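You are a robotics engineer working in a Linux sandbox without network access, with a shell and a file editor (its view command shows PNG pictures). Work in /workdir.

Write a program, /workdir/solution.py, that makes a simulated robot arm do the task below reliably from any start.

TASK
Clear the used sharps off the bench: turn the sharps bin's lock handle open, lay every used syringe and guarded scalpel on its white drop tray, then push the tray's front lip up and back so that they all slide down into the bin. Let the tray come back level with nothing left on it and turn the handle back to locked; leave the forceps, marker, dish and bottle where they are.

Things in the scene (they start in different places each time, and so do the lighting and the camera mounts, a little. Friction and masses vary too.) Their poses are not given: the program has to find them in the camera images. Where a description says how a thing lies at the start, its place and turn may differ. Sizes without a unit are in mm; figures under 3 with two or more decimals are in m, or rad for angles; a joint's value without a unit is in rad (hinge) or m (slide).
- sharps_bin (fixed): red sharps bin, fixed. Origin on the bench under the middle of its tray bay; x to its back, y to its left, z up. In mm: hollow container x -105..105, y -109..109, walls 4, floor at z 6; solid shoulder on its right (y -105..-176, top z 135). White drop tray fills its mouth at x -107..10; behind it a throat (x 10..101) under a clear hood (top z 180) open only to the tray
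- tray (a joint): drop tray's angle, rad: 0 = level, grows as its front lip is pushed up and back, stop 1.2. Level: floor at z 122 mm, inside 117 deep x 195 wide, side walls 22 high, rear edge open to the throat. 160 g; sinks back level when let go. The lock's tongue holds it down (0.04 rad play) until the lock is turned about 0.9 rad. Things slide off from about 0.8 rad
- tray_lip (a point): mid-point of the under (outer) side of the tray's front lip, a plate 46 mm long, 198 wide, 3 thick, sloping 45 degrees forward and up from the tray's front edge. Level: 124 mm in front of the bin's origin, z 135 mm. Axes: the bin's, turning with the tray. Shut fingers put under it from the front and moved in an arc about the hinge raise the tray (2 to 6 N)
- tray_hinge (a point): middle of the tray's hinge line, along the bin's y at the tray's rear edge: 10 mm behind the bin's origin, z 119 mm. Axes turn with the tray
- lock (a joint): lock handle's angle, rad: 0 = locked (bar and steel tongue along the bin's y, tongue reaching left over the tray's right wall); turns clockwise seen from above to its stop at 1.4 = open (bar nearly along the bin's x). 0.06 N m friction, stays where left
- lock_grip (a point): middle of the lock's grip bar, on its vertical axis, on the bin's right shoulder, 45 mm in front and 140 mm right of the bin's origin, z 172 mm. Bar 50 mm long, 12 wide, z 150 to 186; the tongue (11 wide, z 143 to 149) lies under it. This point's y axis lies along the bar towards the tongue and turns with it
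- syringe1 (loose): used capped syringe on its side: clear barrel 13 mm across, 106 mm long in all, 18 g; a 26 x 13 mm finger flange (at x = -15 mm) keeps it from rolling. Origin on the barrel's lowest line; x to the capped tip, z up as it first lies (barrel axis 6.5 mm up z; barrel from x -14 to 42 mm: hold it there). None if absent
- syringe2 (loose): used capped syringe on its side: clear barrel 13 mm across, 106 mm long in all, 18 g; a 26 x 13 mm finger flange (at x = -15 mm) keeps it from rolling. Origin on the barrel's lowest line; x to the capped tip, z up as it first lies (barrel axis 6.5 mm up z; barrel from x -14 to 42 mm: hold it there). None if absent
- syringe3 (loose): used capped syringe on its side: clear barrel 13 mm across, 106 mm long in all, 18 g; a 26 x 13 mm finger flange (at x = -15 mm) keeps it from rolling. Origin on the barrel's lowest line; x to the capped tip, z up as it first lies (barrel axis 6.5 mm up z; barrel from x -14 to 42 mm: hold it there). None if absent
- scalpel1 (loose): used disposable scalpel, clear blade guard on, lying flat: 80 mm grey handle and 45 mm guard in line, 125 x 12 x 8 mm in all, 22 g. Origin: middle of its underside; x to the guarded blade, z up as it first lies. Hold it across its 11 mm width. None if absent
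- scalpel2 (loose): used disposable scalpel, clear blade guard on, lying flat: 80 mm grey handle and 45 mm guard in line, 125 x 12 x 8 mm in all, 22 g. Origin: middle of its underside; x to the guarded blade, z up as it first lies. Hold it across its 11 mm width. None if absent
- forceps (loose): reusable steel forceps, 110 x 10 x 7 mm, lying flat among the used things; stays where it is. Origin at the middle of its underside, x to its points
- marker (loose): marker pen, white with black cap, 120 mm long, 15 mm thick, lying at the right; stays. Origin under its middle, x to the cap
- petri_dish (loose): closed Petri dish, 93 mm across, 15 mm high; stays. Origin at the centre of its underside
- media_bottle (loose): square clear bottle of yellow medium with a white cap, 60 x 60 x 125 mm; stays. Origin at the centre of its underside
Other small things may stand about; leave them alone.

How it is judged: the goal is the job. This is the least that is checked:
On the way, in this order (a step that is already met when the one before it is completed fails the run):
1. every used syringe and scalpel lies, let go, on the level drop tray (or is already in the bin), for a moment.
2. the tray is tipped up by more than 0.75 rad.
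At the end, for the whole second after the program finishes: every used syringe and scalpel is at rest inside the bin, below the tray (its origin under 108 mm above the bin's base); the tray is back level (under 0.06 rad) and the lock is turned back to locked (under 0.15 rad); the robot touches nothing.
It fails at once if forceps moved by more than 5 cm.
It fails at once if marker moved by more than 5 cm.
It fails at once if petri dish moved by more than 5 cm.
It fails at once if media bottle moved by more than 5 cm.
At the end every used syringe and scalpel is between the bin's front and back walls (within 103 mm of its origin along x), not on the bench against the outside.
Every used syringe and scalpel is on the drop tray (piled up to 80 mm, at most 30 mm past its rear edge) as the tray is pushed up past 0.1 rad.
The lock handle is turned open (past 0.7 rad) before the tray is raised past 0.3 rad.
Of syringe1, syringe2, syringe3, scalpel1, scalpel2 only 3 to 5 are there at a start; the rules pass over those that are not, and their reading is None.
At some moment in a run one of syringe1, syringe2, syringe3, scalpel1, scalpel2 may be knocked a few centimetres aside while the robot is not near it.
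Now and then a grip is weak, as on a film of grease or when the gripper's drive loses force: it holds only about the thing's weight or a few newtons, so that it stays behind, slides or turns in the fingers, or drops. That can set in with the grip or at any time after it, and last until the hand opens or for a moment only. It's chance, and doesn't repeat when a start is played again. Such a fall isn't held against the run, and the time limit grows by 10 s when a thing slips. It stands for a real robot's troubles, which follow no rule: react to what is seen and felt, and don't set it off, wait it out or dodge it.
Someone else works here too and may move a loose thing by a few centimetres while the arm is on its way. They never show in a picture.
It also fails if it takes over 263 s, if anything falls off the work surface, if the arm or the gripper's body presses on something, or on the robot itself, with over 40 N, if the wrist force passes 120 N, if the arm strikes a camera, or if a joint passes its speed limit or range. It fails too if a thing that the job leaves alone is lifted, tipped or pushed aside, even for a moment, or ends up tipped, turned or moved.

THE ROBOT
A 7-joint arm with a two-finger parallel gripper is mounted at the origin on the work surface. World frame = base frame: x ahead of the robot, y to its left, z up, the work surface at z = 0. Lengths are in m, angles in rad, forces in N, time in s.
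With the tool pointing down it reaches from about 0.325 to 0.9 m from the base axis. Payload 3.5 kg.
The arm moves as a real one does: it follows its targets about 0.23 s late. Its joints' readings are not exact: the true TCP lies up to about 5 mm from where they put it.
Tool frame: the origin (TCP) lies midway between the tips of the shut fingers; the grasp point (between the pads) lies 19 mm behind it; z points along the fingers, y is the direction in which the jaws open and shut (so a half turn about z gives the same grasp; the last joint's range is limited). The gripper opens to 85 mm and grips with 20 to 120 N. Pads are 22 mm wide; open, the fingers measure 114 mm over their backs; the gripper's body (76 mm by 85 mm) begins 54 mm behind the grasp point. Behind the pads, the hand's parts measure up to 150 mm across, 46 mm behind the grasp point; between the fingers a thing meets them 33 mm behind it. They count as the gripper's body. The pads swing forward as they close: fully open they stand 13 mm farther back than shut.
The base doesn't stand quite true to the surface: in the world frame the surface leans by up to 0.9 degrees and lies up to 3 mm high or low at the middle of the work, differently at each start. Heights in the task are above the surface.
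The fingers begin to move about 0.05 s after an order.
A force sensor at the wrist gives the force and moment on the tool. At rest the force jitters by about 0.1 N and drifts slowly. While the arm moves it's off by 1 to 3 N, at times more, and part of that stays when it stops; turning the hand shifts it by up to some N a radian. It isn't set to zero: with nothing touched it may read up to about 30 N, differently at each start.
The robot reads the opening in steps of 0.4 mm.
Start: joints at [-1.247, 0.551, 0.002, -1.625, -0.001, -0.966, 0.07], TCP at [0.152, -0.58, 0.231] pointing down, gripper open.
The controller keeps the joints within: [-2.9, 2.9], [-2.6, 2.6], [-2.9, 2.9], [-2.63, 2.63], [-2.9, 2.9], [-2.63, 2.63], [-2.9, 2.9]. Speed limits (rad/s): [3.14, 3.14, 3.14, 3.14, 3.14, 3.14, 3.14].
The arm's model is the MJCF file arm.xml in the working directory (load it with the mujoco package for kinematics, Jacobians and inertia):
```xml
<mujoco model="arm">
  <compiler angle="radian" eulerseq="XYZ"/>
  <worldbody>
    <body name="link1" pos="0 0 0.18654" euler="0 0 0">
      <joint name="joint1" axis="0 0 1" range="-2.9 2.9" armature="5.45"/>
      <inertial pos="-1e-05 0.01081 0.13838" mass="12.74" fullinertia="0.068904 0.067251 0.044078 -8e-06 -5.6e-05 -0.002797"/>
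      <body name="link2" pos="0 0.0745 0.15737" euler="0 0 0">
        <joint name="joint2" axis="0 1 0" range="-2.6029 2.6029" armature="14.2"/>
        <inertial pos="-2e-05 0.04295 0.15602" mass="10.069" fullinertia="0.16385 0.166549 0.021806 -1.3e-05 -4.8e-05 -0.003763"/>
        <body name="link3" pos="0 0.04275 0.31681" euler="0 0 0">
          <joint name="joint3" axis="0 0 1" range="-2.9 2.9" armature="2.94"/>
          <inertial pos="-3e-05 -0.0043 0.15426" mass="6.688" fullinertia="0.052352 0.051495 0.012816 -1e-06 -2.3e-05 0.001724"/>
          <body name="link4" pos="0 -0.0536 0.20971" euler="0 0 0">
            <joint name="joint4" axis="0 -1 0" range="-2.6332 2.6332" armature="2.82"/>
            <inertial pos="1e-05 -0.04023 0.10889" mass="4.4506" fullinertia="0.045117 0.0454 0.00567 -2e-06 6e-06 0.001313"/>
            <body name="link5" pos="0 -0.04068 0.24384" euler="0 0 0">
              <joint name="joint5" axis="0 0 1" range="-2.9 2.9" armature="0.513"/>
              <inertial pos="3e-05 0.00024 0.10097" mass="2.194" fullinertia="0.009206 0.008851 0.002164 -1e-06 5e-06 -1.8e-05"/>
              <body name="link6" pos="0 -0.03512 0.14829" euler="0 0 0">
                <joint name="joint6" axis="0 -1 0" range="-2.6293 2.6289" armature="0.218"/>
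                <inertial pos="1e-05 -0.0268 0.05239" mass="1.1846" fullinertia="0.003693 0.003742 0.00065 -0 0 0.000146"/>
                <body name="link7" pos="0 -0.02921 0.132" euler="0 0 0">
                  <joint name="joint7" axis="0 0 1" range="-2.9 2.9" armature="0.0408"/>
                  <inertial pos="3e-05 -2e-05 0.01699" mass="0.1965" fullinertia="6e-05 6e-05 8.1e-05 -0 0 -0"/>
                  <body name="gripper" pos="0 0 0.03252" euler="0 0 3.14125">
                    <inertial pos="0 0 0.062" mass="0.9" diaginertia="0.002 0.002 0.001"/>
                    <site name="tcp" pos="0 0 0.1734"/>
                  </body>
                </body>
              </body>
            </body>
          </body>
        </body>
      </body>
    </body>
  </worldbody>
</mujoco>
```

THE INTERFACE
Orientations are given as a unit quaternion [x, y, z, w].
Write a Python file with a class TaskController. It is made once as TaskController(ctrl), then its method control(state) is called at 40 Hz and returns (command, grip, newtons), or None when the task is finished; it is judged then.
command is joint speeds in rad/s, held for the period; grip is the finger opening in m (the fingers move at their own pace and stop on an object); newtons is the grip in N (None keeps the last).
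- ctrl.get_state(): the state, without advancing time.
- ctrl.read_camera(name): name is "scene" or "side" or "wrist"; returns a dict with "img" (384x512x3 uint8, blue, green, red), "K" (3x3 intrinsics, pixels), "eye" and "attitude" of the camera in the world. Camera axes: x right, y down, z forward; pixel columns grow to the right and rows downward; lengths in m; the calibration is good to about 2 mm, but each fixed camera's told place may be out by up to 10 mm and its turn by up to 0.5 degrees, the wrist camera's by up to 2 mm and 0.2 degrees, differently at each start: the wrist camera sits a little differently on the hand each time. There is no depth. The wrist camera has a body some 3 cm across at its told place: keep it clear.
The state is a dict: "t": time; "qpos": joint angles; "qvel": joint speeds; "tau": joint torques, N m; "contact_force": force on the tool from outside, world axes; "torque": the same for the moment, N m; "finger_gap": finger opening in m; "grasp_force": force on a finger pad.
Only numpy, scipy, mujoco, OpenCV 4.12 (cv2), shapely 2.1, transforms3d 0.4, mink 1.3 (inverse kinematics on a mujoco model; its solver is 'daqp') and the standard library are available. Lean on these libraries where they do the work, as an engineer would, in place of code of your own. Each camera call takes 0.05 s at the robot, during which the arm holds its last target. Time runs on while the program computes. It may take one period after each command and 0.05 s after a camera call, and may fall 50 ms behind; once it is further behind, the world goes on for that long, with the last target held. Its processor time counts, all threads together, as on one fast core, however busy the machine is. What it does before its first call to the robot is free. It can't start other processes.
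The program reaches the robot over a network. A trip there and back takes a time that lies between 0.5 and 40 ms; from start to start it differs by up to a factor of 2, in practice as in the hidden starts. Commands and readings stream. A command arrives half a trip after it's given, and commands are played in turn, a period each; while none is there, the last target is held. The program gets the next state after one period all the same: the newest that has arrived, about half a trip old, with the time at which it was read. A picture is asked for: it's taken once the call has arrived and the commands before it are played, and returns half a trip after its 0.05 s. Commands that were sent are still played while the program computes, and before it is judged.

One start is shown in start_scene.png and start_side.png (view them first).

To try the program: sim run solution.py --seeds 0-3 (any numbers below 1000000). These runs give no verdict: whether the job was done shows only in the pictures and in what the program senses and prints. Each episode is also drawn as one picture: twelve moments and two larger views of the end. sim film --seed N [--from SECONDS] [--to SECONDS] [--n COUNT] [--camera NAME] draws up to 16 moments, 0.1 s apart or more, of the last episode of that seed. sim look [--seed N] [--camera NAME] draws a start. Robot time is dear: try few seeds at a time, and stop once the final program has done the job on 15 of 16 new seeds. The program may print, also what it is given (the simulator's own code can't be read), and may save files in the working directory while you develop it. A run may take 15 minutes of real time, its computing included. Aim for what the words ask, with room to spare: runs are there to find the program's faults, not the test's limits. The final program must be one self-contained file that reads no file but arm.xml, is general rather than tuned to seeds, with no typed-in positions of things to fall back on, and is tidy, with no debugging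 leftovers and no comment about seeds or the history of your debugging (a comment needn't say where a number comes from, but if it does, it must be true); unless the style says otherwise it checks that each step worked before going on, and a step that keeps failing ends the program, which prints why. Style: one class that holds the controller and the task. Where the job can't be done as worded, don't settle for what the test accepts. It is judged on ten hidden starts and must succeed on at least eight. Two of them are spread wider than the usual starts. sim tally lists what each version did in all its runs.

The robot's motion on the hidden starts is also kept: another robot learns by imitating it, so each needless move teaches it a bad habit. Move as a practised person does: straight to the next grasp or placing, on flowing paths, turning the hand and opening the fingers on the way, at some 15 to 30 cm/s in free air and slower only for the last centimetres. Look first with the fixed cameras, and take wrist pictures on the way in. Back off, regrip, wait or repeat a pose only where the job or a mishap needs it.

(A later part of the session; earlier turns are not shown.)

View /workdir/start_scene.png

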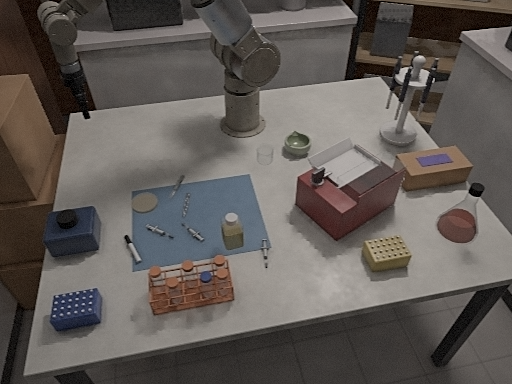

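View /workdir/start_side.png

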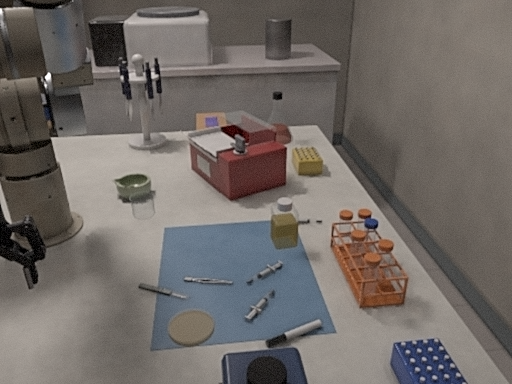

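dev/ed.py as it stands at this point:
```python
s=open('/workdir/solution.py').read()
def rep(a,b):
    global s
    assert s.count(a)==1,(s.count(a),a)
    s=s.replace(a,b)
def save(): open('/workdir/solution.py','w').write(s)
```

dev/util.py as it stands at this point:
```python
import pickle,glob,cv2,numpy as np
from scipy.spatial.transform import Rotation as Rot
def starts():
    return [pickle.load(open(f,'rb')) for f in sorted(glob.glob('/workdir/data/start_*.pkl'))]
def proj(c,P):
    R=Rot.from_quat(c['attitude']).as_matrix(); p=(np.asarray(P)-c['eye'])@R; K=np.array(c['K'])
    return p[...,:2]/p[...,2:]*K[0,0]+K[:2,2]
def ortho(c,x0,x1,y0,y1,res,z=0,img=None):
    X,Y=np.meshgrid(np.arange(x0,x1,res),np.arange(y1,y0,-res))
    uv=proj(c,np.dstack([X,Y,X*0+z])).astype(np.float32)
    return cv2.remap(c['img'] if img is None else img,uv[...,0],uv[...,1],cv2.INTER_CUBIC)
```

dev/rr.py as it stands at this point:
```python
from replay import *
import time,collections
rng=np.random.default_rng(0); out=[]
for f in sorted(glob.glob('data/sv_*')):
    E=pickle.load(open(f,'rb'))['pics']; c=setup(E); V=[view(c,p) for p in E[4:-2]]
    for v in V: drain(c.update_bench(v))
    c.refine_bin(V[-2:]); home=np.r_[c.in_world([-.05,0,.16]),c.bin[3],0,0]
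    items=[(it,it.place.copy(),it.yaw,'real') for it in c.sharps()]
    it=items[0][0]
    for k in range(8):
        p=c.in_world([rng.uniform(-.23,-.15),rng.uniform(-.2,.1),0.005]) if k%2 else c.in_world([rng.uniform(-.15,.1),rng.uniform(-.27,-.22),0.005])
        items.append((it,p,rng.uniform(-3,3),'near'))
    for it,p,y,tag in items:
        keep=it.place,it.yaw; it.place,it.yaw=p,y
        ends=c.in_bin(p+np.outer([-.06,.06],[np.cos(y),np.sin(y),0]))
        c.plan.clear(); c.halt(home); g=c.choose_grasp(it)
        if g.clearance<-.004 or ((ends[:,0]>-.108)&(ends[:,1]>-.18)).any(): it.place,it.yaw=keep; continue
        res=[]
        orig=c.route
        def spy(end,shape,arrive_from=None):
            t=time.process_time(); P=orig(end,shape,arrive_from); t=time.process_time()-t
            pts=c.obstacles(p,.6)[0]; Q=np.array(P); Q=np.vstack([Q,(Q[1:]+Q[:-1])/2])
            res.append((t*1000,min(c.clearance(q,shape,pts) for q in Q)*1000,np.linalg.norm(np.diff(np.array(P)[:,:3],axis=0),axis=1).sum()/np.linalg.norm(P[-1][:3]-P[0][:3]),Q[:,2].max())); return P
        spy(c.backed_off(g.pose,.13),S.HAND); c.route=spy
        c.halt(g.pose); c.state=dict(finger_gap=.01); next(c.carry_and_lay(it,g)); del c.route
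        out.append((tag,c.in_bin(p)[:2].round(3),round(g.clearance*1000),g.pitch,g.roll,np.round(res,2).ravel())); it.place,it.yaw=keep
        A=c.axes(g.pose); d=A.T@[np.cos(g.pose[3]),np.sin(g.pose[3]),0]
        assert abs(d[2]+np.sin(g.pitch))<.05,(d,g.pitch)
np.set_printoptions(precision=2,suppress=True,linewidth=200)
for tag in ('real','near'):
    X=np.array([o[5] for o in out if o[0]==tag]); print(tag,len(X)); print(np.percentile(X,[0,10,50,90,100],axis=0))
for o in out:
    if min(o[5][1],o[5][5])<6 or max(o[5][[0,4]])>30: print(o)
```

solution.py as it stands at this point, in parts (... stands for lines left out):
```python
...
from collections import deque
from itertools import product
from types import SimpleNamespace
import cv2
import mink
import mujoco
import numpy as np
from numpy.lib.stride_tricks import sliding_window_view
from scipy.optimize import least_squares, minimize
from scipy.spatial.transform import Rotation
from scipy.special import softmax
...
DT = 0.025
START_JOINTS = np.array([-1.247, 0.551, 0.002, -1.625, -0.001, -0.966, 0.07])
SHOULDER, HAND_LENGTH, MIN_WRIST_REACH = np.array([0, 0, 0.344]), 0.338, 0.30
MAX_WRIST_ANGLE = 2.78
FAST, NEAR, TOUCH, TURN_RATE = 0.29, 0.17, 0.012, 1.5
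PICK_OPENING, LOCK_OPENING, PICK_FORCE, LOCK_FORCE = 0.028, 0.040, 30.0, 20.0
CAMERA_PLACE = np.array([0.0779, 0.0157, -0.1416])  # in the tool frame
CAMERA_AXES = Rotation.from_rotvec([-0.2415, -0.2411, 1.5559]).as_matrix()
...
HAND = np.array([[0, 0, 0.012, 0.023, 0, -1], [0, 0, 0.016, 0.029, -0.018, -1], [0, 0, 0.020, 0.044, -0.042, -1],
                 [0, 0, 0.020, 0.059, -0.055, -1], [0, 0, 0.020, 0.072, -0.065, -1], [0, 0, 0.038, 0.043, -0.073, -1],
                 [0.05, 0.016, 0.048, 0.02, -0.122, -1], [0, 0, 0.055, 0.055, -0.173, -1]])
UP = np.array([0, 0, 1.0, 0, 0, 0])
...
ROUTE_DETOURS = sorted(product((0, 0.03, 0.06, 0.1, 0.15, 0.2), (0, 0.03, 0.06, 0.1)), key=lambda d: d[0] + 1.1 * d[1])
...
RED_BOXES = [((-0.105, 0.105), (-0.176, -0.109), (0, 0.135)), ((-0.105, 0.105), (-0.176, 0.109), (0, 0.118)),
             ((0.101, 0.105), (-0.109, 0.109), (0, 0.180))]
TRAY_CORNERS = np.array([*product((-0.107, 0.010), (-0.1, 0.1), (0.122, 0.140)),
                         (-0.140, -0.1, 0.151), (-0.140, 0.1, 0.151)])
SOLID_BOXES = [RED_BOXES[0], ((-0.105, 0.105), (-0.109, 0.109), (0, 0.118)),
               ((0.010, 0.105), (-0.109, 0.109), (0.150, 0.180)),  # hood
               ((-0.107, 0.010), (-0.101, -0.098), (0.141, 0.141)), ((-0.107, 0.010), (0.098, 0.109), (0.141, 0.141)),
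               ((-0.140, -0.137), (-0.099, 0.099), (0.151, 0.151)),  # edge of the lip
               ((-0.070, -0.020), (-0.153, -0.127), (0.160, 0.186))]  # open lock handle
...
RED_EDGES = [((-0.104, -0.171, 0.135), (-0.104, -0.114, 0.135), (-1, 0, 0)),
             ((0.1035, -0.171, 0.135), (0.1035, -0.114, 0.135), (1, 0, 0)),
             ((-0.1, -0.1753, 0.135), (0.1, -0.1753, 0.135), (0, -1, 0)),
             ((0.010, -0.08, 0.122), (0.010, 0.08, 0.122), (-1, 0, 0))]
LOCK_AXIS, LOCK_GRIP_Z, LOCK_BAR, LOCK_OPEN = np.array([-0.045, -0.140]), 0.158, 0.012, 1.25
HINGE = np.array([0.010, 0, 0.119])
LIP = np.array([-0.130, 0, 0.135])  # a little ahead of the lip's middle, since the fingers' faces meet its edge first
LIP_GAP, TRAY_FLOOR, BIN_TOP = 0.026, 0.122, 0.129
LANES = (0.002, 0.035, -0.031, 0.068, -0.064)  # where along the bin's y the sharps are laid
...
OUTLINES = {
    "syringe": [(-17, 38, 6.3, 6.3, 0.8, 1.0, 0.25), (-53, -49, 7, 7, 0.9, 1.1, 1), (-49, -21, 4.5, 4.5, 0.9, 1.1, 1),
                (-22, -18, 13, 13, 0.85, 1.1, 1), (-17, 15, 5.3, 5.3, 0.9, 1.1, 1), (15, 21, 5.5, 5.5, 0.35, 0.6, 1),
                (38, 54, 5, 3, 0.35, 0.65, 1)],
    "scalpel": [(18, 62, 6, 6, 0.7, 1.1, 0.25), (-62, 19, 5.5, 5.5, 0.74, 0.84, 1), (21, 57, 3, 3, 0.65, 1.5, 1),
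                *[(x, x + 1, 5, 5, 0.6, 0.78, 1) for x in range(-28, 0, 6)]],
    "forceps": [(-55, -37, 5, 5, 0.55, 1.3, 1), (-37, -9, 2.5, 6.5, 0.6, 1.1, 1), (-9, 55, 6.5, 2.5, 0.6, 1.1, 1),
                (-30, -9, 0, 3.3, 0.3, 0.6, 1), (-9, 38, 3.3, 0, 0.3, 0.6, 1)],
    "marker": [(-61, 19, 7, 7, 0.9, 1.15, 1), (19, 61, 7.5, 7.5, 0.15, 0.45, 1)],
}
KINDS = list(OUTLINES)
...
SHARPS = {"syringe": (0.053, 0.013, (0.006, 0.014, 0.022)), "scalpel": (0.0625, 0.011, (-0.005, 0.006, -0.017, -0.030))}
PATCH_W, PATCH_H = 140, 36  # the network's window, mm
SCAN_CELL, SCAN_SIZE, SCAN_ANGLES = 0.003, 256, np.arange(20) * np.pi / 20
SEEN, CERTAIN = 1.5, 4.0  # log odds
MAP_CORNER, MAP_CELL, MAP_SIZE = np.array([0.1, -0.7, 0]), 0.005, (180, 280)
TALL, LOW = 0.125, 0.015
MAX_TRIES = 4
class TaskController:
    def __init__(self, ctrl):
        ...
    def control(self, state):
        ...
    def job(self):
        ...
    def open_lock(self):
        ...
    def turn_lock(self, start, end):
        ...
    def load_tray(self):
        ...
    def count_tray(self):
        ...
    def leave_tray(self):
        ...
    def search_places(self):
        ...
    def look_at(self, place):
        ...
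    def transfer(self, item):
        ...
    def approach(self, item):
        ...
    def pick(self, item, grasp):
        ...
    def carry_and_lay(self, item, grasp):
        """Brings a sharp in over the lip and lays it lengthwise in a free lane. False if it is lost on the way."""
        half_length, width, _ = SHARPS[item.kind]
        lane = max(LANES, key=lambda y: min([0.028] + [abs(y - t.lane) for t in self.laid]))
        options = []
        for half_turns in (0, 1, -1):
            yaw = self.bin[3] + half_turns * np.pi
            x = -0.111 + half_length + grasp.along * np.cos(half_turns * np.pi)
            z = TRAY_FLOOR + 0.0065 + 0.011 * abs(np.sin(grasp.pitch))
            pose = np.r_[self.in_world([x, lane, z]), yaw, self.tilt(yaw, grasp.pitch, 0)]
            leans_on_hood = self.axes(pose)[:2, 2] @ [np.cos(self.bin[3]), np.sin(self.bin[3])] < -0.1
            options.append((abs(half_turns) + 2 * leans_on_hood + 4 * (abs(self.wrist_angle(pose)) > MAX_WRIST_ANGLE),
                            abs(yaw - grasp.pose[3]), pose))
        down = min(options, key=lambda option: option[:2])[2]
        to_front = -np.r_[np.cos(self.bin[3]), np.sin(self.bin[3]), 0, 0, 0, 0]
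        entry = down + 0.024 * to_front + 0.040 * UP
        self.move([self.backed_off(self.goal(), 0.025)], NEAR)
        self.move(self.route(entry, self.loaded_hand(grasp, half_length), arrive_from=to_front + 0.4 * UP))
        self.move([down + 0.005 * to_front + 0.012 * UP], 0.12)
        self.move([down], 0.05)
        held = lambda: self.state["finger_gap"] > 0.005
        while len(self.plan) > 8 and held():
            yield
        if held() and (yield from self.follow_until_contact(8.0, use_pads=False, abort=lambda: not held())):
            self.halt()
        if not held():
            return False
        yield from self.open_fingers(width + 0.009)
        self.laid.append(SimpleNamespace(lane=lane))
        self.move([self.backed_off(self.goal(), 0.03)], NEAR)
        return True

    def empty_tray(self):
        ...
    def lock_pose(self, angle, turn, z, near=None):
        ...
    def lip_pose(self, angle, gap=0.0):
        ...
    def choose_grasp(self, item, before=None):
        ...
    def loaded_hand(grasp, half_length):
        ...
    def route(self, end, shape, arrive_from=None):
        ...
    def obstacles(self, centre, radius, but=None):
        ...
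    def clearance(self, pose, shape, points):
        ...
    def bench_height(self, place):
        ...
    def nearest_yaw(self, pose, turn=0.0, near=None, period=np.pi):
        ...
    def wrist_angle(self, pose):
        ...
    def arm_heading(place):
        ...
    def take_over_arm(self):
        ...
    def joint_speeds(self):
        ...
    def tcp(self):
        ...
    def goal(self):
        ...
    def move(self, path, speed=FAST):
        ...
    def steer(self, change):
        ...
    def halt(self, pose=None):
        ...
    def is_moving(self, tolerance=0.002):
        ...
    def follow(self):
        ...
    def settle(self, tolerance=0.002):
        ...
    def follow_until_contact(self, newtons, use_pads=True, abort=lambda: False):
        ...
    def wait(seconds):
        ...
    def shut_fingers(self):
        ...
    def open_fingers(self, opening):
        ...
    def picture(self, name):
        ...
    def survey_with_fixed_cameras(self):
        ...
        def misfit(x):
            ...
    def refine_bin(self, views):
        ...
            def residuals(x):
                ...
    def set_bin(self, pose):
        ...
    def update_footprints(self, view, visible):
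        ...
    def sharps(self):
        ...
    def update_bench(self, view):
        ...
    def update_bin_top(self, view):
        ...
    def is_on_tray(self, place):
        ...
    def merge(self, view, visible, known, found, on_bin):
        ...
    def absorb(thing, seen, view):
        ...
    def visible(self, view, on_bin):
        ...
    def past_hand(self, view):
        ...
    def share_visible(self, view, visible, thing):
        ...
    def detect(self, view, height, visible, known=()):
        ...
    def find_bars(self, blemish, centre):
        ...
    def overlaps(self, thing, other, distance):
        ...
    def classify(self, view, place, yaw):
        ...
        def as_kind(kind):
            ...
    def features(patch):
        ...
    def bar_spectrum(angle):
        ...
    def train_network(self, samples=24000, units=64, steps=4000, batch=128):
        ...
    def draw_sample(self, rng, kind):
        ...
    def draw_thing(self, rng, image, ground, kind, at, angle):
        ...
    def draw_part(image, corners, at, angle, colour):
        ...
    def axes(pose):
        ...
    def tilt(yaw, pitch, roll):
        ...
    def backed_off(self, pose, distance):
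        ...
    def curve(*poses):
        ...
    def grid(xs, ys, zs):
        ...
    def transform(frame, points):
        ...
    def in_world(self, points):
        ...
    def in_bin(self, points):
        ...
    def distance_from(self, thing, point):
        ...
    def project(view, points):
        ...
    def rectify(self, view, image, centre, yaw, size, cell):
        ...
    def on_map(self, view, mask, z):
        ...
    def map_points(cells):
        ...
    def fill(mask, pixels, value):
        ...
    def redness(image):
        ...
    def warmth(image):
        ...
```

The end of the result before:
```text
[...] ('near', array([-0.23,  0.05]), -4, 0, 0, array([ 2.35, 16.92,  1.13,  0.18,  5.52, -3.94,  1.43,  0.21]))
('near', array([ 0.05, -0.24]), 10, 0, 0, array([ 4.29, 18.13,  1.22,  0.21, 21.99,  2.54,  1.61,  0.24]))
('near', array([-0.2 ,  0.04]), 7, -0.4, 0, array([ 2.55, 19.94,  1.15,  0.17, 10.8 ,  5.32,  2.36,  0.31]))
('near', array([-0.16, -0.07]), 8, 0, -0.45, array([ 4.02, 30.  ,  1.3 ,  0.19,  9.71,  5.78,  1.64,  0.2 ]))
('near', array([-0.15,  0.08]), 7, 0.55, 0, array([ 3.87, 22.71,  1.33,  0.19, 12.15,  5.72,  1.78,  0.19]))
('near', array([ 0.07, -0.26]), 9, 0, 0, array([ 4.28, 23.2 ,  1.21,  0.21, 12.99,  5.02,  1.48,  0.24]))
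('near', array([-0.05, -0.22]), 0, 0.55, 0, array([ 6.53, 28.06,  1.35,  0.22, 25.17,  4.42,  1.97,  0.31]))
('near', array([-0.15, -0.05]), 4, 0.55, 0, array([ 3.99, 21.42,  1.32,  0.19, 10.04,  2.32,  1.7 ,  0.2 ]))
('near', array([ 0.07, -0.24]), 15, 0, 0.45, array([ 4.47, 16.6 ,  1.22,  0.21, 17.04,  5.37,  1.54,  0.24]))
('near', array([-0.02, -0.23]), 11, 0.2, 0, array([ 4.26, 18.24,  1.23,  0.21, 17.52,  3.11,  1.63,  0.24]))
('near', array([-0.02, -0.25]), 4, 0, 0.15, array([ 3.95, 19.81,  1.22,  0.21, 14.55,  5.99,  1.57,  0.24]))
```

```bash
cd /workdir/dev; python - <<'E'
from ed import *
rep('entry = down + 0.024 * to_front + 0.040 * UP','entry = down + 0.024 * to_front + 0.045 * UP'); save()
t=open('rr.py').read()
t=t.replace("            res.append(","""            cl=[c.clearance(q,shape,pts) for q in Q]; k=np.argmin(cl)
            if cl[k]<.006:
                j=np.argmin([c.clearance(Q[k],shape,x[None]) for x in pts]); b=np.argmin([c.clearance(Q[k],x[None],pts) for x in shape])
                print('   k',k%25,'clr %.0f start %.0f'%(cl[k]*1000,cl[0]*1000),'box',b,'pt',c.in_bin(pts[j]).round(3),'tcp',c.in_bin(Q[k][:3]).round(3),'yaw %.1f %.1f'%(Q[0][3]-c.bin[3],Q[24][3]-c.bin[3]))
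            res.append(""").replace("for o in out:\n    if","for o in []:\n    if")
open('rr.py','w').write(t)
E
OPENBLAS_NUM_THREADS=1 python rr.py
```

```text
   k 0 clr -0 start -0 box 8 pt [-0.263  0.09   0.03 ] tcp [-0.231  0.049  0.025] yaw -1.1 0.0
   k 1 clr -4 start -3 box 4 pt [ 0.012 -0.176  0.135] tcp [ 0.023 -0.248  0.064] yaw 0.5 0.0
   k 0 clr 0 start 0 box 12 pt [ 0.015 -0.303  0.039] tcp [ 0.003 -0.261  0.035] yaw -1.1 0.0
   k 0 clr 1 start 1 box 8 pt [-0.105 -0.176  0.027] tcp [-0.127 -0.223  0.026] yaw -1.9 0.0
   k 0 clr -4 start -4 box 8 pt [-0.105 -0.176  0.027] tcp [-0.096 -0.236  0.026] yaw -1.3 0.0
   k 1 clr -7 start -5 box 12 pt [-0.013 -0.249  0.065] tcp [-0.036 -0.239  0.059] yaw -0.4 0.0
   k 0 clr 3 start 3 box 4 pt [-0.01  -0.294  0.095] tcp [-0.051 -0.239  0.032] yaw 0.9 0.0
   k 0 clr 5 start 5 box 2 pt [ 0.105 -0.176  0.081] tcp [ 0.089 -0.223  0.032] yaw -0.2 0.0
   k 0 clr -4 start -4 box 5 pt [-0.273  0.085  0.124] tcp [-0.239  0.05   0.024] yaw 0.1 0.0
   k 0 clr 3 start 3 box 8 pt [ 0.058 -0.176  0.027] tcp [ 0.054 -0.237  0.027] yaw -1.9 0.0
   k 2 clr 5 start 8 box 8 pt [-0.291  0.035  0.127] tcp [-0.21   0.042  0.12 ] yaw 0.1 0.0
   k 0 clr 6 start 6 box 8 pt [-0.105  0.098  0.03 ] tcp [-0.158  0.073  0.03 ] yaw -2.4 -3.1
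   k 1 clr 5 start 9 box 4 pt [ 0.058 -0.176  0.135] tcp [ 0.056 -0.256  0.071] yaw 0.2 0.0
   k 0 clr 4 start 4 box 4 pt [ 0.035 -0.176  0.108] tcp [-0.018 -0.237  0.03 ] yaw -0.4 -3.1
   k 0 clr 5 start 5 box 5 pt [-0.14  -0.099  0.151] tcp [-0.157 -0.054  0.035] yaw -2.3 0.0
   k 0 clr 5 start 5 box 12 pt [ 0.138 -0.257  0.036] tcp [ 0.065 -0.249  0.038] yaw -0.4 0.0
   k 0 clr 3 start 3 box 8 pt [-0.047 -0.176  0.027] tcp [-0.011 -0.237  0.033] yaw -0.9 0.0
   k 0 clr 6 start 6 box 4 pt [-0.035 -0.176  0.108] tcp [-0.034 -0.248  0.034] yaw -0.3 0.0
real 69
[[ 2.39 17.93  1.04  0.17  2.22  9.57  1.06  0.18]
 [ 2.47 18.45  1.06  0.19  2.41 16.07  1.08  0.18]
 [ 2.79 23.26  1.1   0.2   2.76 17.5   1.14  0.19]
 [ 4.49 30.    1.18  0.22  8.51 17.5   1.34  0.22]
 [ 6.79 30.    1.29  0.24 16.81 30.    1.61  0.25]]
near 114
[[ 2.32 16.6   1.12  0.17  3.74 -7.41  1.26  0.18]
 [ 2.46 18.16  1.12  0.17  7.1   4.89  1.4   0.19]
 [ 4.04 21.59  1.22  0.2  11.55 12.81  1.53  0.21]
 [ 5.97 30.    1.33  0.23 18.15 17.5   1.77  0.25]
 [ 6.66 30.    1.36  0.24 23.5  18.74  2.43  0.32]]
```

```bash
cd /workdir; sim film --seed 12 --from 47.8 --to 52.3 --n 16 --camera side; cd dev; cat trays.py; python - <<'E'
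from util import *
import glob
ims=[]
for f in sorted(glob.glob('/workdir/data/run_*.pkl')):
    c=pickle.load(open(f,'rb'))['pics'][-1]; ims.append(cv2.resize(c['img'],None,fx=.75,fy=.75))
cv2.imwrite('/workdir/pics/a.png',np.vstack([np.hstack(ims[i:i+4]) for i in range(0,16,4)]))
E
```

View /workdir/pics/a.png

View /workdir/pics/part_4_12.png

```text
picture: /workdir/pics/part_4_12.png
from util import *
import sys
ims=[]
for key in sys.argv[1:]:
  R=pickle.load(open('/workdir/data/run_%s.pkl'%key,'rb')); b=R['bin']; c_,s_=np.cos(b[3]),np.sin(b[3]); row=[]
  for c in R['pics'][2:]:
    q=(c['eye']-b[:3])@np.array([[c_,-s_,0],[s_,c_,0],[0,0,1]])
    if not(abs(q[1])<.125 and -.13<q[0]<.07) or c['st']['t']<20: continue
    im=c['img'].copy(); cv2.putText(im,'%s %.1f'%(key,c['st']['t']),(3,18),0,.6,(0,255,255),2)
    for k,s,p,a in c.get('det',[]):
        d=np.array([np.cos(a),np.sin(a),0])*.06; u=proj(c,np.array([p-d,p+d,p])).astype(int)
        for q in u[:2]: cv2.circle(im,tuple(q),2,(0,255,0),-1)
        cv2.putText(im,'%s%.0f'%(k[:2],s),tuple(u[2]+[-10,0]),0,.5,(255,0,0),1)
    row.append(im)
  ims+=(row if len(row)<=N else row[:N-1]+row[-1:]) if (N:=(4 if len(sys.argv)<6 else 2)) else []
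ims+=[ims[0]*0]*(-len(ims)%4)
cv2.imwrite('/workdir/pics/a.png',np.vstack([np.hstack(ims[i:i+4]) for i in range(0,len(ims),4)]))
```

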